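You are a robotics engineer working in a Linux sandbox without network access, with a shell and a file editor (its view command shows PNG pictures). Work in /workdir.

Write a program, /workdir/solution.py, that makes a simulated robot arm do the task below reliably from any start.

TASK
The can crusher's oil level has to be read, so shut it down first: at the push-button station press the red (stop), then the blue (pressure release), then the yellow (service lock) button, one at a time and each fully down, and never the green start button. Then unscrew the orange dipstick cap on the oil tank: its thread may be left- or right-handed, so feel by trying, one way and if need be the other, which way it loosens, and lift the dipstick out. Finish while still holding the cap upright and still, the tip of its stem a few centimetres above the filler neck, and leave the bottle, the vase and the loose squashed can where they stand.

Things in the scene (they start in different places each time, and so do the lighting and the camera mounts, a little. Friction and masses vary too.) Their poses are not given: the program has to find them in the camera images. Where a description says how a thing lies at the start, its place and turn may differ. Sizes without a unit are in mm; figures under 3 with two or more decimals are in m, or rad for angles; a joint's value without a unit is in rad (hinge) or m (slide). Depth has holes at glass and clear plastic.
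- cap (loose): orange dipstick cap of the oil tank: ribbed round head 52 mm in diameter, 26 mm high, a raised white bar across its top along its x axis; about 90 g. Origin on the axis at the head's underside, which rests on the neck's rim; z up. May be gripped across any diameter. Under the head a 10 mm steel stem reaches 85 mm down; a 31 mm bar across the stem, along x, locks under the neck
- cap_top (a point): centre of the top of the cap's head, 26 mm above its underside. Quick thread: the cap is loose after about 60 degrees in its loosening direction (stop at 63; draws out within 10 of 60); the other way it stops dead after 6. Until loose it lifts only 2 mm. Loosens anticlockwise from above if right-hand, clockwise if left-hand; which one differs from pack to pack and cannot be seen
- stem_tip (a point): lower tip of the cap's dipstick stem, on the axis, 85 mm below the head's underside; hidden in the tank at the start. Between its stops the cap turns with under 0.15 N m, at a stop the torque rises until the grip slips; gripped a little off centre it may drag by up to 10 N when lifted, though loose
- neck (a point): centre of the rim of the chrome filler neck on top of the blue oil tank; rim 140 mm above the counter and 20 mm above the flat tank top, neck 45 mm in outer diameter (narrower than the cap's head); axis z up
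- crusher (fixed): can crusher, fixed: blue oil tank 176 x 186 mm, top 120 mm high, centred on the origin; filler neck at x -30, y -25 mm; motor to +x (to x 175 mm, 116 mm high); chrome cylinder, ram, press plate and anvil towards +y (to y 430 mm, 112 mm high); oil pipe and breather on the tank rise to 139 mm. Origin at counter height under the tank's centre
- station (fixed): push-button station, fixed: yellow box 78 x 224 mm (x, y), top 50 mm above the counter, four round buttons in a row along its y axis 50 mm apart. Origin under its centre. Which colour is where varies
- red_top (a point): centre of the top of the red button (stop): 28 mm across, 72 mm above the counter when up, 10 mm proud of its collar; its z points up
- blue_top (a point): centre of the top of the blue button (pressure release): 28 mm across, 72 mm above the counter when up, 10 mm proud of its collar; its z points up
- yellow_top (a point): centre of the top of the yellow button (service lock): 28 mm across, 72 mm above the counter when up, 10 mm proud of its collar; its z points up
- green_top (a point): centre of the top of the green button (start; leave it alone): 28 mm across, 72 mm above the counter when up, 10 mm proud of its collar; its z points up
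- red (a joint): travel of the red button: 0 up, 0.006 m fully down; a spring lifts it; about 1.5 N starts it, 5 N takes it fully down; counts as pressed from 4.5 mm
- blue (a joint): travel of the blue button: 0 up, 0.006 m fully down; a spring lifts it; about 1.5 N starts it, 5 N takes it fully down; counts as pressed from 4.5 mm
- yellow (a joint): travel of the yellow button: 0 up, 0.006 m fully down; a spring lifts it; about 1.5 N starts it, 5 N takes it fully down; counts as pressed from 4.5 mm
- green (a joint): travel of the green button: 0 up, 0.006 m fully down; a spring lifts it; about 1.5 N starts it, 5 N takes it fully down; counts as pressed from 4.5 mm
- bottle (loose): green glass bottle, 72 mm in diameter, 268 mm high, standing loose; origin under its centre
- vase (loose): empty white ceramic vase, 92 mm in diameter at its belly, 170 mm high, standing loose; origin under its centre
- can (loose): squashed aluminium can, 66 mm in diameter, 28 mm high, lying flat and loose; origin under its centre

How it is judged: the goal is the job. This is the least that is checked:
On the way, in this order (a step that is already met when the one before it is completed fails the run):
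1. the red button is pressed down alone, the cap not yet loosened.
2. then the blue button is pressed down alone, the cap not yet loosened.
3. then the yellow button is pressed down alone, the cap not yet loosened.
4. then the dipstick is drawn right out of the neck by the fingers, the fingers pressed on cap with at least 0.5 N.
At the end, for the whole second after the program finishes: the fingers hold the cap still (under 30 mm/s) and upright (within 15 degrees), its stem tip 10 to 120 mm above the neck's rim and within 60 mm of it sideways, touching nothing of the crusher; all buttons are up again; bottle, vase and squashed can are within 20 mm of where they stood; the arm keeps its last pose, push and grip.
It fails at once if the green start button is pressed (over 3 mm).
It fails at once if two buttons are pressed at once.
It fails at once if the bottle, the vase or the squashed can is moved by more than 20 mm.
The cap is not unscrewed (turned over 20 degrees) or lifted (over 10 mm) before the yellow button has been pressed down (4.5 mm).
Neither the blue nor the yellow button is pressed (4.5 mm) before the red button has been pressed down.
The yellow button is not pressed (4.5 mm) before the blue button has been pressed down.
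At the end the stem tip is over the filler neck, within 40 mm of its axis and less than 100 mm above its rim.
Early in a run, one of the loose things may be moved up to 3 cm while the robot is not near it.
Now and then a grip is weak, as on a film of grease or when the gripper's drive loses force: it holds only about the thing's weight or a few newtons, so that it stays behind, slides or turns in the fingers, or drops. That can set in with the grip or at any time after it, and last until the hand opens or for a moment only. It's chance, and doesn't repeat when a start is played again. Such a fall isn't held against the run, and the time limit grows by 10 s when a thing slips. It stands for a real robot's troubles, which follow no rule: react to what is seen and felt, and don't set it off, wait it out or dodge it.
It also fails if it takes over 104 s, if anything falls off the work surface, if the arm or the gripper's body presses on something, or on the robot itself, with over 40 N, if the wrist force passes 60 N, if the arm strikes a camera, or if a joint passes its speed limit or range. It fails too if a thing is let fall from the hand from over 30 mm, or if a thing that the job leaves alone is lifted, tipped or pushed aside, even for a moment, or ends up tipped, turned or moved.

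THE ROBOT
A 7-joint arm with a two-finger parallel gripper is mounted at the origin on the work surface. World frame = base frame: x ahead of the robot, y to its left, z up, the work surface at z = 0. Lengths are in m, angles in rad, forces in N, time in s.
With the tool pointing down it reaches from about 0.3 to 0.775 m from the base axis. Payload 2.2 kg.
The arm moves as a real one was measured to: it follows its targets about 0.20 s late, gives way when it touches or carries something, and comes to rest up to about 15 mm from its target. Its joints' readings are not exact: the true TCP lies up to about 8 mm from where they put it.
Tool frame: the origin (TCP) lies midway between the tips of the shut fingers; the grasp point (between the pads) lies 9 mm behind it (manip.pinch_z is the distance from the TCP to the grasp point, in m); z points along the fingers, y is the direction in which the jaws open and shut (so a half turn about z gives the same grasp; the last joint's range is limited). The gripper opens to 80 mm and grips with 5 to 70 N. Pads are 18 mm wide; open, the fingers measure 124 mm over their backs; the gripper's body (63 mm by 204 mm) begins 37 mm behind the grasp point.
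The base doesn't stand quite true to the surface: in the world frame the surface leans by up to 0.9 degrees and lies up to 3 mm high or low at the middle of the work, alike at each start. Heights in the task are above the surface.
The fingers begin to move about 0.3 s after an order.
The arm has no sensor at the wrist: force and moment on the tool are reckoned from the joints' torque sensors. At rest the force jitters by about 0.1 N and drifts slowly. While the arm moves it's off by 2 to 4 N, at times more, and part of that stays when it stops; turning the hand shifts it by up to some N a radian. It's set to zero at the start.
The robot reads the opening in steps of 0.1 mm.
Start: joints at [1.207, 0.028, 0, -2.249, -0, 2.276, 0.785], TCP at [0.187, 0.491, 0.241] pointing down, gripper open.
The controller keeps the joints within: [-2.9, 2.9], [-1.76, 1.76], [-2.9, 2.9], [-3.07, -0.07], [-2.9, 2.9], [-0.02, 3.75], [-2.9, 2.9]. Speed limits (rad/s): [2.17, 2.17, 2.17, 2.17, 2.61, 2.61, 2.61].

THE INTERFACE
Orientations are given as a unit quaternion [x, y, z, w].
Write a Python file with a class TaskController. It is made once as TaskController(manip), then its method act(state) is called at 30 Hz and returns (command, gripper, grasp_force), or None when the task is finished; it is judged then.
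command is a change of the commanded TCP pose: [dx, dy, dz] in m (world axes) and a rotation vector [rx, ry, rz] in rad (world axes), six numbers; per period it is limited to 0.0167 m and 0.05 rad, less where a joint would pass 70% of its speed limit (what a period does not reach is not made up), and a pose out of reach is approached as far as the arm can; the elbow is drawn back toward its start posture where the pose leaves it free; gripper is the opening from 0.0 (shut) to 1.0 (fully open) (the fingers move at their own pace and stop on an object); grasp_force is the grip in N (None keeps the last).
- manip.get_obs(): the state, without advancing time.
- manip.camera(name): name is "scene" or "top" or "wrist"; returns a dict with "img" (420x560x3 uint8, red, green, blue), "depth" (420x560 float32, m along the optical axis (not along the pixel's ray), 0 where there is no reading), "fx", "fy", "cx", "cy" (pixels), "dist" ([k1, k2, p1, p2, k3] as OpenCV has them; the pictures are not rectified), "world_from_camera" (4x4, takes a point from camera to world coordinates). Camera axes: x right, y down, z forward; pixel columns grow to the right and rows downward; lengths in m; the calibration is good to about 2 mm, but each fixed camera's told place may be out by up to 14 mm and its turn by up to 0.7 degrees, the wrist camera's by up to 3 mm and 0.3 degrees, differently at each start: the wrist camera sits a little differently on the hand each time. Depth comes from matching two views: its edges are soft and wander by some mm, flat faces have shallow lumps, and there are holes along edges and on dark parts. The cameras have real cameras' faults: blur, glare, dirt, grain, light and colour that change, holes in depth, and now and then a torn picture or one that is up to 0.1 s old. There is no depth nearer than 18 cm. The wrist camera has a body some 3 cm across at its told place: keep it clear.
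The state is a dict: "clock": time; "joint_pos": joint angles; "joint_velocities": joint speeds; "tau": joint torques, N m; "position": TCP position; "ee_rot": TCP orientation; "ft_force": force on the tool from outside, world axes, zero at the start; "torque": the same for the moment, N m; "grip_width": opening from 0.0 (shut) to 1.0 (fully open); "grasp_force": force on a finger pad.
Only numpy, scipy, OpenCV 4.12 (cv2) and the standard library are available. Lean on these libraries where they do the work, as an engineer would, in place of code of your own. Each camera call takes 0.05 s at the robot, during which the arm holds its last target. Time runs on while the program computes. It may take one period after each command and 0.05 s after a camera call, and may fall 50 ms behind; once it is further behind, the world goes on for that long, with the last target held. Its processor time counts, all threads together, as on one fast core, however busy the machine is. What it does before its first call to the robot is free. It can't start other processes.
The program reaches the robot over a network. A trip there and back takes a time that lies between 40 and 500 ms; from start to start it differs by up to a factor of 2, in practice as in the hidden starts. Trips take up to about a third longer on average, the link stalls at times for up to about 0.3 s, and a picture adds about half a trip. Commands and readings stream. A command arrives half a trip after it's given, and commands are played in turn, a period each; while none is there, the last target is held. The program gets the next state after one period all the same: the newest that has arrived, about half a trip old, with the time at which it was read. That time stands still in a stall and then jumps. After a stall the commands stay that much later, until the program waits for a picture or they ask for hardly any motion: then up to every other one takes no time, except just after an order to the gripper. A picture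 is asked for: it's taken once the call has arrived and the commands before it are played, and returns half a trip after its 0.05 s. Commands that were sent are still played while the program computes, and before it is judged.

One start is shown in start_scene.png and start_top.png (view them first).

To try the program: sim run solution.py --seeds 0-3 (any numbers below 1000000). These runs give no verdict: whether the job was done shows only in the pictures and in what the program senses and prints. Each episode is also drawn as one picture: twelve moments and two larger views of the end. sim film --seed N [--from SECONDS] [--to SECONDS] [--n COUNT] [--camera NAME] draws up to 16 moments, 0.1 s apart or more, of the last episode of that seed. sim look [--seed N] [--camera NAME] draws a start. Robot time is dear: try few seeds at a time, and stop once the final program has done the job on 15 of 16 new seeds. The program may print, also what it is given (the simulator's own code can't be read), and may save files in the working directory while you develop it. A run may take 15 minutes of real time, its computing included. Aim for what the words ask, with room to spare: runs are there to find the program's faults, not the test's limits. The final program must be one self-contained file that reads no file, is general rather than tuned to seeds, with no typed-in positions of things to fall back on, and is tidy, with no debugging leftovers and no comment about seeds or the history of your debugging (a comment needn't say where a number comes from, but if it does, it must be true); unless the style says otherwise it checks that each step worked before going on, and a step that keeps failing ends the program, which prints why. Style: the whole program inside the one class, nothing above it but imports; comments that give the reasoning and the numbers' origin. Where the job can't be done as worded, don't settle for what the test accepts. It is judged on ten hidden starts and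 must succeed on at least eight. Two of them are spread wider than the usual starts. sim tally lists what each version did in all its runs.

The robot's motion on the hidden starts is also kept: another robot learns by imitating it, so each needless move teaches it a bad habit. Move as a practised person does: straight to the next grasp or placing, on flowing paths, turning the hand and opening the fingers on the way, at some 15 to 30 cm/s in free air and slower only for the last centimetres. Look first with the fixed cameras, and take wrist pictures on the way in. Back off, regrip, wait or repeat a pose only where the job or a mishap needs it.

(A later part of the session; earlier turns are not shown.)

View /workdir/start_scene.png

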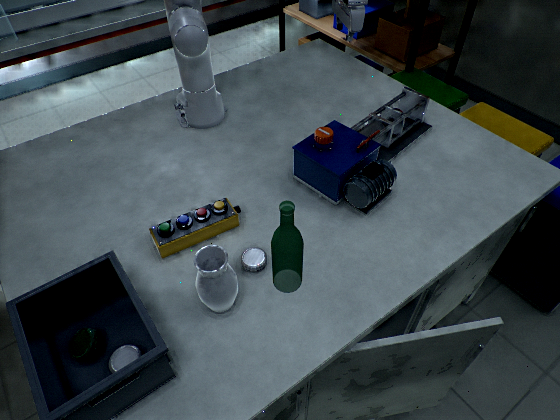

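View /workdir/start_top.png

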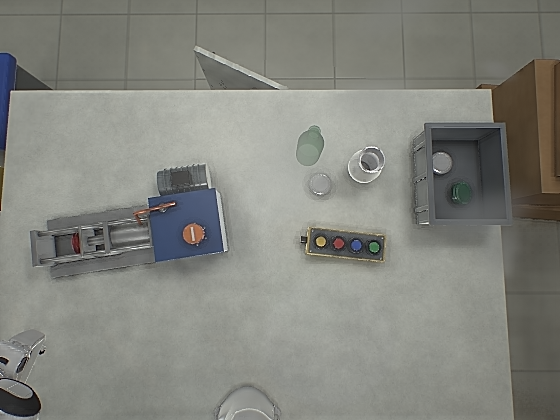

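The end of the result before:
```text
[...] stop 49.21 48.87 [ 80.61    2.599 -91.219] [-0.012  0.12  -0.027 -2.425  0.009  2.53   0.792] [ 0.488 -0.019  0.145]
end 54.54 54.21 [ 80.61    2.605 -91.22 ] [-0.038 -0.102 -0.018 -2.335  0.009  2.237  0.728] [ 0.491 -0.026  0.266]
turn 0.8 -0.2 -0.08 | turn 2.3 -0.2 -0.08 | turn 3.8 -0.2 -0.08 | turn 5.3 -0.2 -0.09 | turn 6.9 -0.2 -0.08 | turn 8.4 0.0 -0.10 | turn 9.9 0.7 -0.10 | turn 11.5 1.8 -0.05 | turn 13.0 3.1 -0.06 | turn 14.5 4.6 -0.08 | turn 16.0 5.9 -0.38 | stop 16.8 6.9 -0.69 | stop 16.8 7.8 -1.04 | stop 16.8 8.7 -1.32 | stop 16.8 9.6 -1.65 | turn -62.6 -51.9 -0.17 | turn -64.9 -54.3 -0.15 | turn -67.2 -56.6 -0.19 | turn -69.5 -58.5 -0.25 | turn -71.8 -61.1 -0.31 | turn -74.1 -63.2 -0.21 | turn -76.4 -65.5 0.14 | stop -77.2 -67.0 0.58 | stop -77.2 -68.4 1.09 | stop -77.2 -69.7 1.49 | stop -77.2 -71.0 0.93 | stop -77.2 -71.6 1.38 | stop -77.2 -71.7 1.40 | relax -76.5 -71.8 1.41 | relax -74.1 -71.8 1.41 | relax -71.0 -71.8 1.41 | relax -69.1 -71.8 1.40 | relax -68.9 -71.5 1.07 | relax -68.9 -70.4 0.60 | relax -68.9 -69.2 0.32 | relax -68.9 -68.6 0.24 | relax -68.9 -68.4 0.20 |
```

```bash
cd /workdir; cat > solution.py <<'E'
import itertools
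from collections import deque

import cv2
import numpy as np
from scipy import ndimage, optimize
from scipy.spatial.transform import Rotation


class TaskController:
    """Shuts the can crusher down (red, blue, yellow) and draws its dipstick.

    The job is one generator, `job`, which yields once per control period. It moves a reference
    pose (`ref`, `yaw`; the tool always points down) that `act` turns into commands.

    The fixed cameras and the joint readings are each out by a centimetre or so, so they only say
    where to look. What is touched is located with the wrist camera, whose pose comes from the same
    joint readings as the TCP's: their error then drops out.
    """

    DT = 1 / 30
    UP = np.array([0.0, 0.0, 1.0])

    # Sizes from the task description, in m; heights are above the counter.
    COLOURS = ("red", "blue", "yellow", "green")  # the first three are pressed, in this order
    BUTTON_TOP, BUTTON_RADIUS, BUTTON_PITCH = 0.072, 0.014, 0.050
    BUTTON_PROUD, BUTTON_TRAVEL = 0.010, 0.006
    TANK_TOP, RIM = 0.120, 0.140
    HEAD_RADIUS, HEAD_HEIGHT, STEM = 0.026, 0.026, 0.085
    BOTTLE_RADIUS, BOTTLE_HEIGHT = 0.036, 0.268

    # The cap draws out between 50 degrees and its stop at 63. Closing the fingers on its ribs can
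    # turn it by some 3 degrees, so aim that much short of the stop.
    LOOSE = np.radians(59)
    LOOSE_MIN = np.radians(53)
    STOP_TORQUE = 0.45  # N m: three times the most that the cap takes between its stops
    PRESS_FORCE = 9.0  # N: the 5 N that bottom a button, plus the force reading's 4 N of error
    GRIP_FORCE = 40.0  # N: carries the 10 N of drag and the torque at a stop with a wide margin
    TIP_HEIGHT = 0.040  # "a few centimetres" between the stem's tip and the rim
    FAST = 0.28  # m/s in free air
    TRIES = 4

    class Failed(Exception):
        """A step has kept failing; the message says why."""

    def __init__(self, manip):
        self.manip = manip
        self.steps = None
        self.opening = 1.0
        self.touching = False
        self.bias = np.zeros(3)
        self.history = deque(maxlen=45)  # (reference, command) of the last 1.5 s, newest first
        self.lag = 12.0  # periods from a command to its reading; measured anew on the move

    def act(self, state):
        self.state = state
        if self.steps is None:
            self.ref = np.array(state["position"], float)
            self.yaw = self.hand_yaw()
            self.sent = self.ref.copy(), Rotation.from_quat(state["ee_rot"])
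            self.history.extend([(self.ref, self.ref)] * self.history.maxlen)
            self.steps = self.job()
        try:
            next(self.steps)
        except StopIteration:
            return None
        except self.Failed as why:
            self.say(f"giving up: {why}")
            return None
        self.update_bias()
        position, rotation = self.ref + self.bias, Rotation.from_euler("xz", [np.pi, self.yaw])
        # Stay inside the limits per period, so that `sent` remains the robot's true target.
        shift = self.limit(position - self.sent[0], 0.016)
        turn = self.limit((rotation * self.sent[1].inv()).as_rotvec(), 0.045)
        self.sent = self.sent[0] + shift, Rotation.from_rotvec(turn) * self.sent[1]
        self.history.appendleft((self.ref.copy(), self.sent[0]))
        return np.r_[shift, turn], self.opening, self.GRIP_FORCE

    def say(self, text):
        print(f"{self.state['clock']:5.1f} s  {text}")

    # ------------------------------------------------------------------ the job

    def job(self):
        buttons, cap = self.survey()
        yield from self.shut_down(buttons, cap)
        yield from self.draw_dipstick(cap)

    def shut_down(self, buttons, cap):
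        # From 15 cm above the buttons the wrist camera sees at least three of them past the shut
        # fingers, even with the hand halfway over to the red one, where it goes next.
        view = (buttons.mean(axis=0) + buttons[0]) / 2 + 0.15 * self.UP
        yaw = self.clear_yaw([view, *buttons[:3], self.departure(buttons[2], cap)], sweep=0.0)
        self.opening = 0.0
        over_crusher = (self.ref + view) / 2
        over_crusher[2] = cap[2] + 0.09
        yield from self.glide([(over_crusher, self.FAST), *self.ease_into(view)], yaw)
        buttons = yield from self.look(lambda cam: self.refine_buttons(cam, buttons), "the buttons")

        for index, colour in enumerate(self.COLOURS[:3]):
            for _ in range(self.TRIES):
                if (yield from self.press(buttons[index])):
                    break
                self.say(f"the {colour} button was not felt to go down; looking again")
                yield from self.glide([*self.rise(buttons[index]), *self.ease_into(view)])
                buttons = yield from self.look(
                    lambda cam: self.refine_buttons(cam, buttons), "the buttons")
            else:
                yield from self.glide(self.rise(buttons[index]))
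                raise self.Failed(f"the {colour} button does not go down")
            self.say(f"{colour} pressed")
        self.last_button = buttons[2]

    def press(self, top):
        """Hop over to a button and push it home. True if it bottomed where it should."""
        down = top - self.BUTTON_TRAVEL * self.UP
        self.touching = False
        yield from self.glide([*self.rise(top), (top + 0.032 * self.UP, 0.2),
                               (top + 0.012 * self.UP, 0.08)], exit_speed=0.04)
        free_force, speed, firm = self.state["ft_force"][2], 0.04, 0
        # The arm gives way by over 1 mm per N, so its target has to go well below the button:
        # 12 mm about bottoms it, the rest is crept, and 35 mm keeps the push under 30 N.
        while firm < 3 and self.ref[2] > down[2] - 0.035:
            position, push = self.state["position"], self.state["ft_force"][2] - free_force
            self.touching = self.touching or position[2] < top[2] + 0.002
            off_centre = np.linalg.norm((position - top)[:2])
            if self.ref[2] < down[2] - 0.012:
                wanted = 0.012
            elif off_centre > 0.007 and not self.touching:
                wanted = 0.015  # leaves the bias time to bring the fingertips over the centre
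            else:
                wanted = 0.04
            speed += 0.3 * (wanted - speed)
            self.ref = self.ref - speed * self.DT * self.UP
            firm = firm + 1 if push > self.PRESS_FORCE else 0
            yield
        error = self.state["position"] - down
        self.say(f"press error {np.round(error * 1e3, 1)} push {push:.1f}")
        return firm >= 3 and np.linalg.norm(error[:2]) < self.BUTTON_RADIUS and abs(error[2]) < 0.008

    def rise(self, top):
        """The leg straight up off a button, if the hand is down there."""
        height = top[2] + 0.032
        return [(np.r_[self.ref[:2], height], 0.15)] if self.ref[2] < height else []

    def departure(self, button, cap):
        """A point early on the way from the station to the cap, with the fingers above the cap."""
        return np.r_[0.65 * button[:2] + 0.35 * cap[:2], cap[2] + 0.07]

    def draw_dipstick(self, cap):
        # 11 cm above the cap the camera is far enough from the tank's top to read its depth.
        view = cap + 0.11 * self.UP
        yaw = self.clear_yaw([cap], sweep=self.LOOSE + 0.15)
        self.touching = False
        yield from self.glide([*self.rise(self.last_button),
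                               (self.departure(self.last_button, cap), self.FAST),
                               *self.ease_into(view)], yaw, clear_of=cap[2], opening=1.0)
        cap, self.shut_bar = yield from self.look(lambda cam: self.find_seated_cap(cam, cap), "the cap")
        self.seat = cap  # centre of the head while it rests on the neck
        self.turned = 0.0  # the cap's turn from shut, anticlockwise from above
        self.sense = 1.0  # right-hand threads are the commoner, so anticlockwise is tried first

        for _ in range(self.TRIES + 2):
            if (yield from self.grip(cap)) and (yield from self.unscrew()) and (yield from self.lift()):
                return
            cap = yield from self.let_go()
        raise self.Failed("the cap will not come out")

    def grip(self, cap):
        """Come down around the head, centre on it and close. True if it is firmly held."""
        target = cap - self.manip.pinch_z * self.UP
        yaw = self.clear_yaw([cap], sweep=self.LOOSE + 0.15)
        yield from self.glide([(target + 0.04 * self.UP, 0.15), (target + 0.015 * self.UP, 0.08),
                               (target, 0.04)], yaw)
        yield from self.until(lambda: np.abs(self.state["position"] - target).max() < 0.003, 2.0)
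        self.say(f"grip error {np.round((self.state['position'] - target) * 1e3, 1)}")
        self.opening = 0.0
        yield from self.until(lambda: self.holding() or self.width() < self.HEAD_RADIUS, 2.0)
        self.touching = True
        if not self.holding():
            self.say(f"no firm grip: {self.width() * 1e3:.0f} mm, {self.state['grasp_force']:.0f} N")
        return self.holding()

    def unscrew(self):
        """Turn the cap loose, whichever way it goes. True once the camera confirms it."""
        stops = 0
        for _ in range(self.TRIES):
            if abs(self.turned) > np.radians(15):  # well past the dead stop at 6 degrees
                self.sense = np.sign(self.turned)
            zero = self.hand_yaw() - self.turned  # the hand's yaw with the cap shut
            if abs(self.turned) < self.LOOSE_MIN:
                stopped = yield from self.twist(zero)
                self.turned = self.hand_yaw() - zero
                if stopped and abs(self.turned) < np.radians(15):
                    self.say(f"dead stop {'anticlockwise' if self.sense > 0 else 'clockwise'}")
                    stops += 1
                    if stops == 3:
                        raise self.Failed("the cap turns neither way")
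                    self.sense = -self.sense
                    self.turned = self.hand_yaw() - zero
                    continue
                if stopped:  # take the load off the stop, or the cap would bind in the neck
                    self.yaw = self.hand_yaw() - self.sense * np.radians(5)
                    yield from self.until(lambda: abs(self.hand_yaw() - self.yaw) < 0.02, 1.0)
            seen = self.see_held_cap()
            if seen is None or not self.holding():
                return False
            self.in_hand, self.turned = seen
            slip = self.hand_yaw() - zero - self.turned
            self.say(f"cap turned {np.degrees(self.turned):.0f} degrees, slip {np.degrees(slip):.1f} {np.round(self.in_hand*1e3,1)}")
            if abs(slip) > np.radians(10):
                self.say("the cap has turned in the fingers")
                return False
            if abs(self.turned) >= self.LOOSE_MIN:
                return True
        return False

    def twist(self, zero):
        """Turn toward loose in the direction `sense`. True if a stop was felt on the way."""
        if self.sense * (self.hand_yaw() - zero) > -0.05:  # not while leaning on the other stop
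            self.free_torque = self.state["torque"][2]
        rate = 0.0
        for _ in range(round(6.0 / self.DT)):
            felt = self.sense * (self.hand_yaw() - zero)
            ordered = self.sense * (self.yaw - zero)
            torque = -self.sense * (self.state["torque"][2] - self.free_torque)
            if torque > self.STOP_TORQUE * (1.0 if felt < np.radians(15) else 1.5):
                return True
            if felt > self.LOOSE - np.radians(2) or not self.holding():
                break
            # The readings come about 0.4 s late. So the hand only feels its way toward 16 degrees
            # until it is known to have passed the place of the dead stop (6 degrees, plus play).
            feeling = felt < np.radians(11.5) and self.unproven
            goal = np.radians(16) if feeling else self.LOOSE + np.radians(1)
            rate = min(rate + 3.0 * self.DT, 0.8, (3.0 if feeling else 6.0) * max(goal - ordered, 0.0))
            self.yaw += self.sense * rate * self.DT
            self.yield_sideways()
            yield
        return False

    unproven = True

    def lift(self):
        """Draw the dipstick straight up. True if it ends above the neck, unmoved in the fingers."""
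        start = self.state["position"].copy()
        goal = start[2] + self.STEM + self.TIP_HEIGHT + 0.007
        self.ref, self.bias = self.ref + self.bias, np.zeros(3)
        speed, stuck = 0.0, 0.0
        while self.ref[2] < goal - 0.001 and self.holding():
            # Until the cap is seen to follow, the target leads by at most 35 mm, some 20 N.
            free = self.state["position"][2] - start[2] > 0.006
            room = (goal if free else start[2] + 0.035) - self.ref[2]
            speed = min(speed + 0.5 * self.DT, 0.16 if free else 0.06, np.sqrt(max(room, 0.0)))
            self.ref = self.ref + speed * self.DT * self.UP
            stuck = stuck + self.DT if room < 0.001 else 0.0
            if stuck > 0.8:
                self.say("the cap does not come up")
                return False
            yield
        yield from self.until(lambda: self.at_rest() or not self.holding(), 1.5)
        seen = self.see_held_cap() if self.holding() else None
        if seen is None or not self.holding():
            self.say("the cap has slipped out of the fingers")
            return False
        slid = np.linalg.norm(seen[0] - self.in_hand)
        tip = self.state["position"][2] - start[2] - self.STEM
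        self.say(f"dipstick out, tip {tip * 1e3:.0f} mm above the rim, slid {np.round((seen[0] - self.in_hand)*1e3,1)}")
        return slid < 0.004

    def let_go(self):
        raise self.Failed("todo")
        yield

    # ------------------------------------------------------------------ motion

    @staticmethod
    def limit(vector, length):
        return vector * min(1.0, length / max(np.linalg.norm(vector), 1e-12))

    @staticmethod
    def wrap(angle, period=2 * np.pi):
        return (angle + period / 2) % period - period / 2

    def hand_yaw(self):
        """Heading of the tool's x axis (the camera's side), on the same branch as `yaw`."""
        x = Rotation.from_quat(self.state["ee_rot"]).apply([1, 0, 0])
        near = getattr(self, "yaw", 0.0)
        return near + self.wrap(np.arctan2(x[1], x[0]) - near)

    def width(self):
        return 0.080 * self.state["grip_width"]

    def holding(self):
        return (abs(self.width() - 2 * self.HEAD_RADIUS) < 0.005
                and self.state["grasp_force"] > self.GRIP_FORCE / 2)

    def at_rest(self):
        return np.abs(self.state["joint_velocities"]).max() < 0.04

    def update_bias(self):
        """Cancel the several millimetres by which joint friction keeps the arm off its target.

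        The reading is compared with the command that caused it, `lag` periods ago, so the delay
        cannot make the correction overshoot. The offset depends on the way the joints last moved:
        it is learnt in slow motion, forgotten in fast motion and frozen in contact.
        """
        if self.touching:
            return
        refs, commands = np.array(self.history).transpose(1, 0, 2)
        position, then = self.state["position"], round(self.lag)
        speeds = np.abs(refs[then - 3] - refs[then + 3]) / (6 * self.DT)
        if np.linalg.norm(speeds) > 0.12:
            nearest = np.argmin(np.linalg.norm(commands - position, axis=1))
            self.lag += 0.1 * (np.clip(nearest, 5, 35) - self.lag)
        now = np.abs(self.ref - refs[0]) / self.DT
        for axes in ([0, 1], [2]):
            if np.linalg.norm(now[axes]) > 0.05:
                self.bias[axes] *= 0.85
            elif np.linalg.norm(speeds[axes]) < 0.03:
                offset = np.clip(commands[then] - position, -0.015, 0.015)
                self.bias[axes] += 0.2 * (offset - self.bias)[axes]

    def yield_sideways(self):
        """Let the target follow the hand sideways: the neck, not the arm, sets the cap's axis."""
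        self.bias[:2] += 0.1 * (self.state["position"] - self.ref - self.bias)[:2]

    def glide(self, legs, yaw=None, exit_speed=0.0, clear_of=-1.0, opening=None):
        """Run through (point, speed) legs in one flowing move, turning to `yaw` on the way.

        Turning and the change to `opening` wait until the TCP is higher than `clear_of`.
        """
        points = np.array([self.ref] + [point for point, _ in legs])
        durations = np.linalg.norm(np.diff(points, axis=0), axis=1) / [speed for _, speed in legs]
        turn = 0.0 if yaw is None else yaw - self.yaw
        # A mean turning rate of 0.7 rad/s leaves the last joint room for undoing the first's swing.
        durations *= max(1.0, abs(turn) / 0.7 / max(durations.sum(), 1e-6))
        times = np.r_[0.0, np.cumsum(durations)]
        # A moving average over 0.3 s rounds the corners and ramps the speed up and down.
        half = 4
        ticks = np.arange(1 - half, np.ceil(times[-1] / self.DT) + half + 1) * self.DT
        path = np.column_stack([np.interp(ticks, times, axis) for axis in points.T])
        path[:, 2] -= exit_speed * np.maximum(ticks - times[-1], 0.0)
        path = ndimage.uniform_filter1d(path, 2 * half + 1, axis=0, mode="nearest")
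        if exit_speed:
            path = path[:-half]
        clear = np.cumsum(np.maximum.accumulate(path[:, 2] > clear_of))
        share = clear / max(clear[-1], 1)
        start_yaw = self.yaw
        for point, part in zip(path, share):
            self.ref, self.yaw = point, start_yaw + turn * part**2 * (3 - 2 * part)
            if opening is not None and part > 0:
                self.opening = opening
            yield

    def ease_into(self, view):
        """Legs to a viewpoint. They end slowly, so that a late picture still fits its pose."""
        return [(view + 0.008 * self.UP, self.FAST), (view, 0.04)]

    def until(self, condition, seconds):
        for _ in range(round(seconds / self.DT)):
            if condition():
                return
            yield

    def clear_yaw(self, places, sweep):
        """The yaw nearest the present one that keeps the hand clear of things at all `places`.

        The hand must be free to turn by `sweep` either way. 6 cm is clear enough: a loose thing
        may yet be moved by 3 cm, and the fixed cameras are out by about 2 cm.
        """
        # The last joint reads 0.785 + bearing - yaw; keep it 0.3 rad inside its range of 2.9.
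        bearing = np.arctan2(places[0][1], places[0][0])
        yaws = self.yaw + np.radians(np.arange(-270, 271, 10))
        yaws = yaws[np.abs(0.785 + bearing - yaws) + sweep < 2.6]
        gaps = np.full(len(yaws), 0.06)
        for place, extra in itertools.product(places, {-sweep, -sweep / 2, 0.0, sweep / 2, sweep}):
            near = self.obstacles - place
            near = near[(np.hypot(near[:, 0], near[:, 1]) < 0.18) & (near[:, 2] > 0.02)]
            if len(near) == 0:
                continue
            cos, sin = np.cos(yaws + extra)[:, None], np.sin(yaws + extra)[:, None]
            x, y = cos * near[:, 0] + sin * near[:, 1], cos * near[:, 1] - sin * near[:, 0]
            # Boxes on the tool's x axis (centre, half sizes, height above the TCP): the gripper's
            # body, and the camera with its bracket, whose told place is 81 mm out and 91 mm up.
            for centre, half_x, half_y, height in ((0.0, 0.032, 0.102, 0.046), (0.06, 0.04, 0.02, 0.07)):
                outside = np.broadcast_arrays(np.abs(x - centre) - half_x, np.abs(y) - half_y,
                                              height - near[:, 2])
                gaps = np.minimum(gaps, np.linalg.norm(np.maximum(outside, 0), axis=0).min(axis=1))
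        best = np.argmax(gaps - 0.004 * np.abs(yaws - self.yaw))
        self.say(f"yaw {np.degrees(yaws[best]):.0f} gap {gaps[best]:.3f}")
        return yaws[best]

    # ------------------------------------------------------------------ seeing

    def picture(self, name):
        before = self.state["clock"]
        cam = self.manip.camera(name)
        self.state = self.manip.get_obs()
        # The arm held its last target all that while.
        self.history.extendleft([self.history[0]] * round((self.state["clock"] - before) / self.DT))
        cam["K"] = np.array([[cam["fx"], 0, cam["cx"]], [0, cam["fy"], cam["cy"]], [0, 0, 1]])
        return cam

    def look(self, find, what):
        """What `find` makes of a wrist picture; a torn or glared one is taken again."""
        for _ in range(self.TRIES):
            found = find(self.picture("wrist"))
            if found is not None:
                return found
            self.say(f"cannot make out {what}")
            self.ref = self.ref + 0.005 * self.UP
            yield from self.until(lambda: False, 0.2)
        raise self.Failed(f"the wrist camera does not find {what}")

    @staticmethod
    def to_camera(cam, points):
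        """World points in normalised image coordinates."""
        pose = cam["world_from_camera"]
        local = (points - pose[:3, 3]) @ pose[:3, :3]
        return local[..., :2] / np.maximum(local[..., 2:], 1e-3)

    @staticmethod
    def undistort(cam, pixels):
        return cv2.undistortPoints(np.float32(pixels).reshape(-1, 1, 2), cam["K"], cam["dist"])[:, 0]

    def cloud(self, cam, step):
        """World points of every `step`-th depth pixel."""
        depth = cam["depth"][::step, ::step]
        rows, columns = np.nonzero(depth)
        if len(rows) == 0:
            return np.zeros((0, 3))
        rays = np.c_[self.undistort(cam, np.c_[columns, rows] * step), np.ones(len(rows))]
        pose = cam["world_from_camera"]
        return (rays * depth[rows, columns, None]) @ pose[:3, :3].T + pose[:3, 3]

    def counter(self, points):
        """The counter's height as a function of (x, y), fitted to it and to the tank's flat top."""
        z = points[:, 2] - self.TANK_TOP * (points[:, 2] > self.TANK_TOP / 2)
        basis = np.c_[points[:, :2], np.ones(len(z))]
        plane = np.zeros(3)
        for band in (0.03, 0.012, 0.006, 0.004):
            flat = np.abs(basis @ plane - z) < band
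            if flat.sum() < 200:
                return None
            plane = np.linalg.lstsq(basis[flat], z[flat], rcond=None)[0]
        return lambda xy: xy[..., :2] @ plane[:2] + plane[2]

    def plan_view(self, cam, centre, half, step):
        """The picture redrawn as seen from straight above, on the level plane through `centre`.

        Things on that plane get their true size and shape. Returns the colour planes and the world
        (x, y) of each cell; columns run along x and rows along y.
        """
        count = round(half / step)
        grid = np.dstack(np.meshgrid(*[np.arange(-count, count + 1) * step] * 2)) + centre[:2]
        pose = cam["world_from_camera"]
        corner = np.r_[grid[0, 0], centre[2]]
        cell_to_ray = pose[:3, :3].T @ np.c_[[step, 0, 0], [0, step, 0], corner - pose[:3, 3]]
        maps = cv2.initUndistortRectifyMap(cam["K"], cam["dist"], np.linalg.inv(cell_to_ray),
                                           np.eye(3), grid.shape[:2], cv2.CV_32FC1)
        return cv2.remap(cam["img"], *maps, cv2.INTER_LINEAR), grid

    @staticmethod
    def colour_maps(image):
        """How much each pixel has of each colour, whatever the brightness.

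        The blur and the 60 added to the brightness keep grain in dark parts from passing as colour.
        """
        r, g, b = cv2.split(cv2.GaussianBlur(np.float32(image), (0, 0), 1.0))
        total = r + g + b + 60
        maps = {"red": r - np.maximum(g, b) - np.abs(g - b), "blue": b - np.maximum(r, g),
                "yellow": np.minimum(r, g) - b - np.maximum(r - 1.3 * g, 0),
                "green": g - np.maximum(r, b), "orange": np.minimum(r - b, 3 * (r - g))}
        return {name: np.maximum(value / total, 0) for name, value in maps.items()}

    @staticmethod
    def disc_score(plane, radius):
        """Mean over a disc of `radius` cells less the mean over the ring around it."""
        span = np.arange(-int(1.5 * radius), int(1.5 * radius) + 1)
        distance = np.hypot(*np.meshgrid(span, span))
        disc, ring = distance <= radius, (distance > radius) & (distance <= 1.5 * radius)
        return cv2.filter2D(plane, -1, np.float32(disc / disc.sum() - ring / ring.sum()))

    @staticmethod
    def peaks(score, grid, count):
        """The highest local maxima, as rows of x, y, score."""
        cells = np.flatnonzero((score == cv2.dilate(score, np.ones((9, 9)))) & (score > 0.015))
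        cells = cells[np.argsort(-score.flat[cells])[:count]]
        return np.c_[grid.reshape(-1, 2)[cells], score.flat[cells]]

    def survey(self):
        """Rough places of the button tops and the cap's head, and what stands in the hand's way."""
        buttons = cap = self.obstacles = None
        for name in ("top", "scene", "top", "scene", "top"):
            cam = self.picture(name)
            points = self.cloud(cam, 3)
            points = points[(np.hypot(points[:, 0], points[:, 1]) < 0.95) & (points[:, 0] > 0.2)]
            counter = self.counter(points)
            if counter is None:
                continue
            if self.obstacles is None:
                self.obstacles = self.find_obstacles(cam, points)
            if buttons is None:
                buttons = self.find_buttons(cam, counter)
            if cap is None:
                cap = self.find_cap(cam, counter)
            if buttons is not None and cap is not None:
                return buttons, cap
        raise self.Failed(f"the fixed cameras do not find the {'buttons' if buttons is None else 'cap'}")

    def reach_view(self, cam, counter, height):
        """Colour maps, in 3 mm cells, of all that the arm can reach at a height above the counter."""
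        middle = np.array([0.45, 0.0])
        image, grid = self.plan_view(cam, np.r_[middle, counter(middle) + height], 0.7, 0.003)
        return self.colour_maps(image), grid

    def find_buttons(self, cam, counter):
        """Four discs, one of each colour, that lie in a row at the right pitch."""
        # The outline of a low cylinder is centred on the point halfway up its axis.
        maps, grid = self.reach_view(cam, counter, self.BUTTON_TOP - self.BUTTON_PROUD / 2)
        spots = [self.peaks(self.disc_score(maps[name], self.BUTTON_RADIUS / 0.003), grid, 6)
                 for name in self.COLOURS]
        rows = np.array(list(itertools.product(*spots))).reshape(-1, 4, 3)
        rows = rows[np.ptp(rows[..., :2], axis=1).max(axis=1) < 3.3 * self.BUTTON_PITCH]
        for row in sorted(rows, key=lambda row: -row[:, 2].prod()):
            middle = row[:, :2].mean(axis=0)
            along = np.linalg.svd(row[:, :2] - middle)[2][0]
            slots = np.argsort(np.argsort(row[:, :2] @ along)) - 1.5
            ideal = middle + np.outer(slots * self.BUTTON_PITCH, along)
            if np.abs(ideal - row[:, :2]).max() < 0.008:
                return np.c_[ideal, counter(ideal) + self.BUTTON_TOP]
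        return None

    def find_cap(self, cam, counter):
        """An orange disc of the head's size with the blue tank around it."""
        height = self.RIM + self.HEAD_HEIGHT / 2
        maps, grid = self.reach_view(cam, counter, height)
        on_tank = cv2.blur(maps["blue"], (40, 40)) > 0.015
        spots = self.peaks(self.disc_score(maps["orange"], self.HEAD_RADIUS / 0.003) * on_tank, grid, 1)
        if len(spots) == 0 or spots[0, 2] < 0.07:
            return None
        return np.r_[spots[0, :2], counter(spots[0]) + height]

    def find_obstacles(self, cam, points):
        """Points on whatever is taller than the buttons; the arm itself is higher than 0.3 m."""
        found = [points[(points[:, 2] > 0.09) & (points[:, 2] < 0.3) & (points[:, 0] > 0.3)]]
        # The glass bottle has no depth: it is the largest green hole. Its outline points away from
        # the camera, so the nearest point of that outline, cast on the counter, is on its foot.
        glass = (cam["depth"] == 0) & (self.colour_maps(cam["img"])["green"] > 0.015)
        outline = self.largest_outline(glass, 7)
        if outline is not None:
            pose = cam["world_from_camera"]
            rays = np.c_[self.undistort(cam, outline), np.ones(len(outline))] @ pose[:3, :3].T
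            reach = rays[:, :2] * pose[2, 3] / -rays[:, 2:]
            foot = reach[np.argmin(np.linalg.norm(reach, axis=1))]
            centre = pose[:2, 3] + foot * (1 + self.BOTTLE_RADIUS / np.linalg.norm(foot))
            found.append(self.circle(np.r_[centre, self.BOTTLE_HEIGHT], self.BOTTLE_RADIUS))
        return np.vstack(found)

    @staticmethod
    def circle(centre, radius):
        angles = np.linspace(0, 2 * np.pi, 48, endpoint=False)
        return centre + radius * np.c_[np.cos(angles), np.sin(angles), 0 * angles]

    @staticmethod
    def largest_outline(mask, least_width):
        """Outline pixels of the largest blob, without parts narrower than `least_width` pixels."""
        contours = cv2.findContours(np.uint8(mask), cv2.RETR_EXTERNAL, cv2.CHAIN_APPROX_SIMPLE)[0]
        filled = cv2.drawContours(np.zeros(mask.shape, np.uint8), contours, -1, 1, cv2.FILLED)
        disc = cv2.getStructuringElement(cv2.MORPH_ELLIPSE, (least_width, least_width))
        filled = cv2.morphologyEx(filled, cv2.MORPH_OPEN, disc)
        contours = cv2.findContours(filled, cv2.RETR_EXTERNAL, cv2.CHAIN_APPROX_NONE)[0]
        return max(contours, key=cv2.contourArea)[:, 0] if contours else None

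    def refine_buttons(self, cam, rough):
        """Fit the whole row to a wrist picture, so that a button hidden by the fingers is no loss."""
        counter = self.counter(self.cloud(cam, 5))
        if counter is None:
            return None
        middle = rough.mean(axis=0)[:2]
        height = counter(middle) + self.BUTTON_TOP - self.BUTTON_PROUD / 2
        image, grid = self.plan_view(cam, np.r_[middle, height], 0.14, 0.001)
        maps = self.colour_maps(image)
        scores = [self.disc_score(maps[name], self.BUTTON_RADIUS / 0.001) for name in self.COLOURS]
        best = None
        for angle in np.radians(np.arange(-5, 5.1, 0.5)):
            offsets = Rotation.from_euler("z", angle).apply(rough - rough.mean(axis=0))[:, :2]
            # Each button's score for every shift of the row by up to 45 mm (the cells are 1 mm).
            shifted = np.array([cv2.getRectSubPix(score, (91, 91), tuple(140 + offset * 1e3))
                                for score, offset in zip(scores, offsets)])
            row, column = np.unravel_index(np.argmax(shifted.sum(axis=0)), (91, 91))
            fits = shifted[:, row, column]
            if best is None or fits.sum() > best[0].sum():
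                best = fits, middle + offsets + (np.array([column, row]) - 45) * 1e-3
        fits, places = best
        self.say(f"fits {np.round(fits,3)} shift {np.round((places-rough[:,:2]).mean(0)*1e3)}")
        if np.sum(fits > 0.03) < 3:
            return None
        return np.c_[places, counter(places) + self.BUTTON_TOP]

    def find_head(self, cam, guess, free_height):
        """Centre of the upright head whose outline matches the orange blob, and its bar's heading.

        With `free_height` the height follows from the blob's size; else it stays that of `guess`.
        """
        orange = self.colour_maps(cam["img"])["orange"]
        rim = np.vstack([self.circle(side * self.HEAD_HEIGHT / 2 * self.UP, self.HEAD_RADIUS)
                         for side in (-1, 1)])
        expected = self.to_camera(cam, guess + rim) * cam["fx"] + [cam["cx"], cam["cy"]]
        centre, radius = cv2.minEnclosingCircle(np.float32(expected))
        window = cv2.circle(np.zeros(orange.shape, np.uint8), np.int32(centre), int(2.2 * radius), 1, -1)
        level = np.percentile(orange[window > 0], 92) if window.any() else 0.0
        # The copper oil pipe has the same colour, but is far thinner than the head.
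        outline = self.largest_outline(orange * window > max(0.35 * level, 0.04), int(0.4 * radius) | 1)
        if outline is None:
            return None
        # Compare how far blob and model extend in 48 directions, save where the frame cuts them.
        directions = self.circle(np.zeros(3), 1.0)[:, :2].T
        extents = self.undistort(cam, outline) @ directions
        outermost = outline[extents.argmax(axis=0)]
        whole = np.all((outermost > 2) & (outermost < np.array(orange.shape[::-1]) - 3), axis=1)
        if whole.sum() < 24:
            return None

        def head(shift):
            return guess + np.r_[shift[:2], shift[2] if free_height else 0.0]

        def misfit(shift):
            model = (self.to_camera(cam, head(shift) + rim) @ directions).max(axis=0)
            return (model - extents.max(axis=0))[whole] * cam["fx"]

        fit = optimize.least_squares(misfit, np.zeros(3), loss="soft_l1", x_scale=0.01)
        self.misfit = np.mean(np.abs(fit.fun)) / radius
        if self.misfit > 0.07:
            return None
        centre = head(fit.x)
        bar = self.find_bar(cam, centre + self.HEAD_HEIGHT / 2 * self.UP)
        return None if bar is None else (centre, bar)

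    def find_bar(self, cam, top):
        """Heading (modulo a half turn) of the white bar: the long gap in the orange top."""
        image, grid = self.plan_view(cam, top, self.HEAD_RADIUS, 0.0005)
        orange = self.colour_maps(image)["orange"]
        face = (np.linalg.norm(grid - top[:2], axis=2) < 0.9 * self.HEAD_RADIUS) & image.any(axis=2)
        if not face.any():
            return None
        outline = self.largest_outline(face & (orange < 0.4 * np.median(orange[face])), 5)
        if outline is None:
            return None
        corners = cv2.boxPoints(cv2.minAreaRect(outline)) * 0.0005
        short, long = sorted(np.diff(corners[:3], axis=0), key=np.linalg.norm)
        self.barinfo = np.linalg.norm(short), np.linalg.norm(long), corners.mean(0) - self.HEAD_RADIUS
        if np.linalg.norm(long) < 2.5 * np.linalg.norm(short):
            return None
        return np.arctan2(long[1], long[0])

    def find_seated_cap(self, cam, rough):
        counter = self.counter(self.cloud(cam, 5))
        if counter is None:
            return None
        guess = np.r_[rough[:2], counter(rough) + self.RIM + self.HEAD_HEIGHT / 2]
        return self.find_head(cam, guess, free_height=False)

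    def see_held_cap(self):
        """The head's place in the wrist camera's frame and the cap's turn from shut, or None."""
        for _ in range(2):
            cam = self.picture("wrist")
            found = self.find_head(cam, self.state["position"] + self.manip.pinch_z * self.UP, True)
            if found is not None:
                pose = cam["world_from_camera"]
                return (found[0] - pose[:3, 3]) @ pose[:3, :3], self.wrap(found[1] - self.shut_bar, np.pi)
        return None
E
cat > t1.py <<'E'
import pickle,glob,numpy as np,time
from solution import TaskController as T
np.set_printoptions(precision=4,suppress=True,linewidth=200)
def K(cam):
    cam["K"] = np.array([[cam["fx"], 0, cam["cx"]], [0, cam["fy"], cam["cy"]], [0, 0, 1]]);return cam
class M: pinch_z=.0088
s=T(M);s.state={'clock':0};s.yaw=1.207
for f in sorted(glob.glob('data/g_*')):
    d=pickle.load(open(f,'rb'))
    for n in('top','scene'):
        t=time.process_time();cam=K(d[n]);p=s.cloud(cam,3);p=p[(np.hypot(p[:,0],p[:,1])<.95)&(p[:,0]>.2)];c=s.counter(p)
        s.obstacles=s.find_obstacles(cam,p);B=s.find_buttons(cam,c);C=s.find_cap(cam,c)
        print(n,None if B is None else B[:,:2].ravel(),C,s.obstacles[-48:].mean(0),round(time.process_time()-t,3))
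        if n=='top': s.clear_yaw([*B[:3],s.departure(B[2],C)],0.); s.clear_yaw([C],1.2)
for f in sorted(glob.glob('data/e_*')):
    log,pics=pickle.load(open(f,'rb'))
    cam=K(pics[0][2]);p=s.cloud(cam,3);p=p[(np.hypot(p[:,0],p[:,1])<.95)&(p[:,0]>.2)];c=s.counter(p);B=s.find_buttons(cam,c);C=s.find_cap(cam,c)
    for tag,n,cam,st,i in pics:
        K(cam);t=time.process_time()
        if tag=='look': print(s.refine_buttons(cam,B).ravel(),time.process_time()-t)
        if tag=='tocap': r=s.find_seated_cap(cam,C);print('seated',r,s.misfit,s.barinfo,time.process_time()-t);C=r[0]
        if n=='wrist' and st['clock']>32:
            t=time.process_time();r=s.find_head(cam,C if tag!='end' else st['position']+[0,0,.009],True);print(tag,r and (r[0],np.degrees(r[1]).round(1),r[0]-st['position']),round(s.misfit,3),s.barinfo,round(time.process_time()-t,3))
E
python3 t1.py
```

```text
top [ 0.4848 -0.1641  0.4746 -0.2636  0.4899 -0.1144  0.4797 -0.2139] [0.474 0.186 0.157] [ 0.9075 -0.0675  0.268 ] 0.478
  0.0 s  yaw 69 gap 0.060
  0.0 s  yaw 69 gap 0.026
scene [ 0.4713 -0.1566  0.461  -0.2561  0.4765 -0.1069  0.4662 -0.2064] [0.468  0.18   0.1501] [ 0.8785 -0.0545  0.268 ] 0.449
top [ 0.4043 -0.4777  0.3982 -0.3278  0.4002 -0.3778  0.4023 -0.4277] [0.465  0.036  0.1535] [ 0.7225 -0.1868  0.268 ] 0.376
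  0.0 s  yaw 129 gap 0.060
  0.0 s  yaw 69 gap 0.060
scene None [0.471  0.042  0.1395] [ 0.7236 -0.1657  0.268 ] 0.338
top [ 0.4469 -0.4161  0.4317 -0.4637  0.4621 -0.3684  0.4773 -0.3208] [ 0.498  -0.015   0.1537] [ 0.7832 -0.1921  0.268 ] 0.329
  0.0 s  yaw 139 gap 0.060
  0.0 s  yaw 69 gap 0.060
scene [ 0.4348 -0.4163  0.421  -0.4643  0.4487 -0.3682  0.4625 -0.3202] [ 0.477  -0.012   0.1686] [ 0.7525 -0.1936  0.268 ] 0.344
top [ 0.3833 -0.3257  0.4072 -0.4738  0.3992 -0.4244  0.3913 -0.3751] [0.447  0.06   0.1485] [ 0.7599 -0.2109  0.268 ] 0.338
  0.0 s  yaw 149 gap 0.060
  0.0 s  yaw 69 gap 0.060
scene [ 0.3926 -0.342   0.4144 -0.4905  0.4071 -0.441   0.3999 -0.3915] [0.468  0.033  0.1433] [ 0.7758 -0.2167  0.268 ] 0.318
top [ 0.5336 -0.4074  0.5061 -0.3112  0.4924 -0.2631  0.5199 -0.3593] [0.534  0.12   0.1493] [ 0.7136 -0.2421  0.268 ] 0.317
  0.0 s  yaw 79 gap 0.007
  0.0 s  yaw 69 gap 0.025
scene [ 0.5371 -0.3997  0.509  -0.3038  0.4949 -0.2558  0.523  -0.3517] [0.552  0.114  0.1533] [ 0.7106 -0.2283  0.268 ] 0.312
top [ 0.4105 -0.2945  0.4272 -0.1958  0.4188 -0.2452  0.4355 -0.1465] [0.441  0.222  0.1468] [ 0.7151 -0.1472  0.268 ] 0.322
  0.0 s  yaw 69 gap 0.060
  0.0 s  yaw 69 gap 0.024
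scene [ 0.3965 -0.2783  0.4158 -0.1802  0.4062 -0.2293  0.4255 -0.1312] [0.45   0.222  0.1517] [ 0.7049 -0.1311  0.268 ] 0.331
top [ 0.4273 -0.2366  0.4042 -0.1393  0.4157 -0.1879  0.4388 -0.2852] [0.516  0.147  0.1424] [ 0.7432 -0.1545  0.268 ] 0.326
  0.0 s  yaw 69 gap 0.060
  0.0 s  yaw 69 gap 0.060
scene None [0.525 0.132 0.161] [ 0.7352 -0.154   0.268 ] 0.337
top [ 0.4605 -0.158   0.4605 -0.108   0.4605 -0.208   0.4605 -0.258 ] [0.525  0.24   0.1441] [ 0.8496 -0.0856  0.268 ] 0.324
  0.0 s  yaw 69 gap 0.060
  0.0 s  yaw 69 gap 0.060
scene [ 0.4572 -0.1648  0.4581 -0.1148  0.4563 -0.2147  0.4554 -0.2647] [0.528  0.219  0.1464] [ 0.7969 -0.1042  0.268 ] 0.366
  0.0 s  fits [0.247 0.136 0.14  0.127] shift [ 11. -24.]
[ 0.3936 -0.3498  0.0766  0.4189 -0.4977  0.0815  0.4105 -0.4484  0.0799  0.402  -0.3991  0.0782] 0.14844009099999944
  0.0 s  fits [0.256 0.135 0.139 0.128] shift [ 11. -23.]
[ 0.393  -0.3489  0.0766  0.4195 -0.4966  0.0815  0.4107 -0.4474  0.0799  0.4018 -0.3981  0.0782] 0.14804978999999996
seated (array([0.4619, 0.04  , 0.1533]), np.float32(0.31038734)) 0.01244331298354196 (np.float32(0.0074470416), np.float32(0.036381815), array([-0.0005, -0.0001], dtype=float32)) 0.04479649299999977
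tocap (array([0.4619, 0.0398, 0.1528]), np.float32(17.8), array([ 0.0186, -0.0176, -0.1155])) 0.012 (np.float32(0.007447042), np.float32(0.036534525), array([-0.0005, -0.0001], dtype=float32)) 0.032
seated (array([0.4621, 0.0407, 0.1541]), np.float32(0.3045109)) 0.014769915209285752 (np.float32(0.0067461017), np.float32(0.036265396), array([-0.0003, -0.0002], dtype=float32)) 0.046590460999999195
tocap (array([0.462 , 0.0394, 0.1512]), np.float32(17.4), array([ 0.0186, -0.0208, -0.1195])) 0.009 (np.float32(0.006860326), np.float32(0.03686679), array([-0.0005, -0.0004], dtype=float32)) 0.033
settle (array([0.4599, 0.0399, 0.1502]), np.float32(17.4), array([-0.0029,  0.0029, -0.0397])) 0.009 (np.float32(0.007209465), np.float32(0.037669126), array([-0.0008, -0.0007], dtype=float32)) 0.038
settle (array([0.4589, 0.04  , 0.1502]), np.float32(17.2), array([-0.0028,  0.0031,  0.0054])) 0.01 (np.float32(0.007892478), np.float32(0.038632218), array([-0.0013, -0.0015], dtype=float32)) 0.048
grip (array([0.4606, 0.0404, 0.1521]), np.float32(17.2), array([-0.0012,  0.0034,  0.0073])) 0.015 (np.float32(0.0076734456), np.float32(0.037708566), array([-0.0006, -0.0006], dtype=float32)) 0.045
stop (array([0.4602, 0.0408, 0.1522]), np.float32(30.5), array([-0.0019,  0.0033,  0.0074])) 0.013 (np.float32(0.0076529067), np.float32(0.037624024), array([-0.0005, -0.0008], dtype=float32)) 0.043
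stop (array([0.4603, 0.0439, 0.1509]), np.float32(-49.7), array([-0.0004,  0.0022,  0.0052])) 0.024 (np.float32(0.0077637294), np.float32(0.03861069), array([-0.0002,  0.0005], dtype=float32)) 0.047
end (array([0.4635, 0.0416, 0.2655]), np.float32(-47.7), array([0.0008, 0.0022, 0.0055])) 0.015 (np.float32(0.0075808703), np.float32(0.03847928), array([-0.0014,  0.0004], dtype=float32)) 0.042
  0.0 s  fits [0.179 0.086 0.132 0.112] shift [ -1. -10.]
[ 0.4472 -0.4264  0.079   0.4345 -0.4748  0.0805  0.4598 -0.3781  0.0774  0.4725 -0.3297  0.0759] 0.1476142300000003
  0.0 s  fits [ 0.177 -0.007  0.137  0.112] shift [ -1. -10.]
[ 0.4472 -0.4264  0.079   0.4345 -0.4748  0.0805  0.4598 -0.3781  0.0775  0.4725 -0.3297  0.076 ] 0.15229981899999956
seated (array([ 0.4945, -0.0229,  0.1537]), np.float32(-0.298499)) 0.0545626363593805 (np.float32(0.007278624), np.float32(0.03654017), array([0.    , 0.0008], dtype=float32)) 0.038267621999999335
tocap (array([ 0.4922, -0.0277,  0.1413]), np.float32(-16.7), array([-0.0072, -0.0106, -0.1259])) 0.026 (np.float32(0.007854173), np.float32(0.038935643), array([0.0001, 0.0011], dtype=float32)) 0.033
seated (array([ 0.4948, -0.0231,  0.1539]), np.float32(-0.29849887)) 0.06263495844031541 (np.float32(0.006837498), np.float32(0.036540173), array([0.0002, 0.0013], dtype=float32)) 0.04033549099999867
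tocap (array([ 0.4922, -0.0291,  0.1396]), np.float32(-16.7), array([-0.0072, -0.0123, -0.1279])) 0.027 (np.float32(0.007423156), np.float32(0.039222986), array([-0.    ,  0.0013], dtype=float32)) 0.028
settle (array([ 0.4916, -0.0263,  0.1455]), np.float32(-17.1), array([-0.001 ,  0.0008, -0.043 ])) 0.022 (np.float32(0.0073889117), np.float32(0.03937075), array([-0.0002,  0.0006], dtype=float32)) 0.032
settle (array([ 0.4922, -0.0234,  0.1503]), np.float32(-17.5), array([-0.0026,  0.0038,  0.0071])) 0.016 (np.float32(0.007779227), np.float32(0.038921237), array([-0.0011, -0.0009], dtype=float32)) 0.038
grip (array([ 0.4942, -0.0238,  0.1525]), np.float32(-17.4), array([0.0024, 0.0032, 0.0084])) 0.019 (np.float32(0.0077551487), np.float32(0.038089715), array([-0.0006, -0.0001], dtype=float32)) 0.04
stop (array([ 0.4938, -0.024 ,  0.1523]), np.float32(-7.7), array([0.0016, 0.0041, 0.0082])) 0.022 (np.float32(0.007692319), np.float32(0.038327236), array([-0.0005, -0.0007], dtype=float32)) 0.038
stop None 0.019 (np.float32(0.017532388), np.float32(0.042098783), array([ 0.0055, -0.0019], dtype=float32)) 0.035
end (array([ 0.4969, -0.0271,  0.274 ]), np.float32(-86.6), array([ 0.0054, -0.001 ,  0.0082])) 0.014 (np.float32(0.0076632244), np.float32(0.038286764), array([-0.0012, -0.    ], dtype=float32)) 0.036
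```

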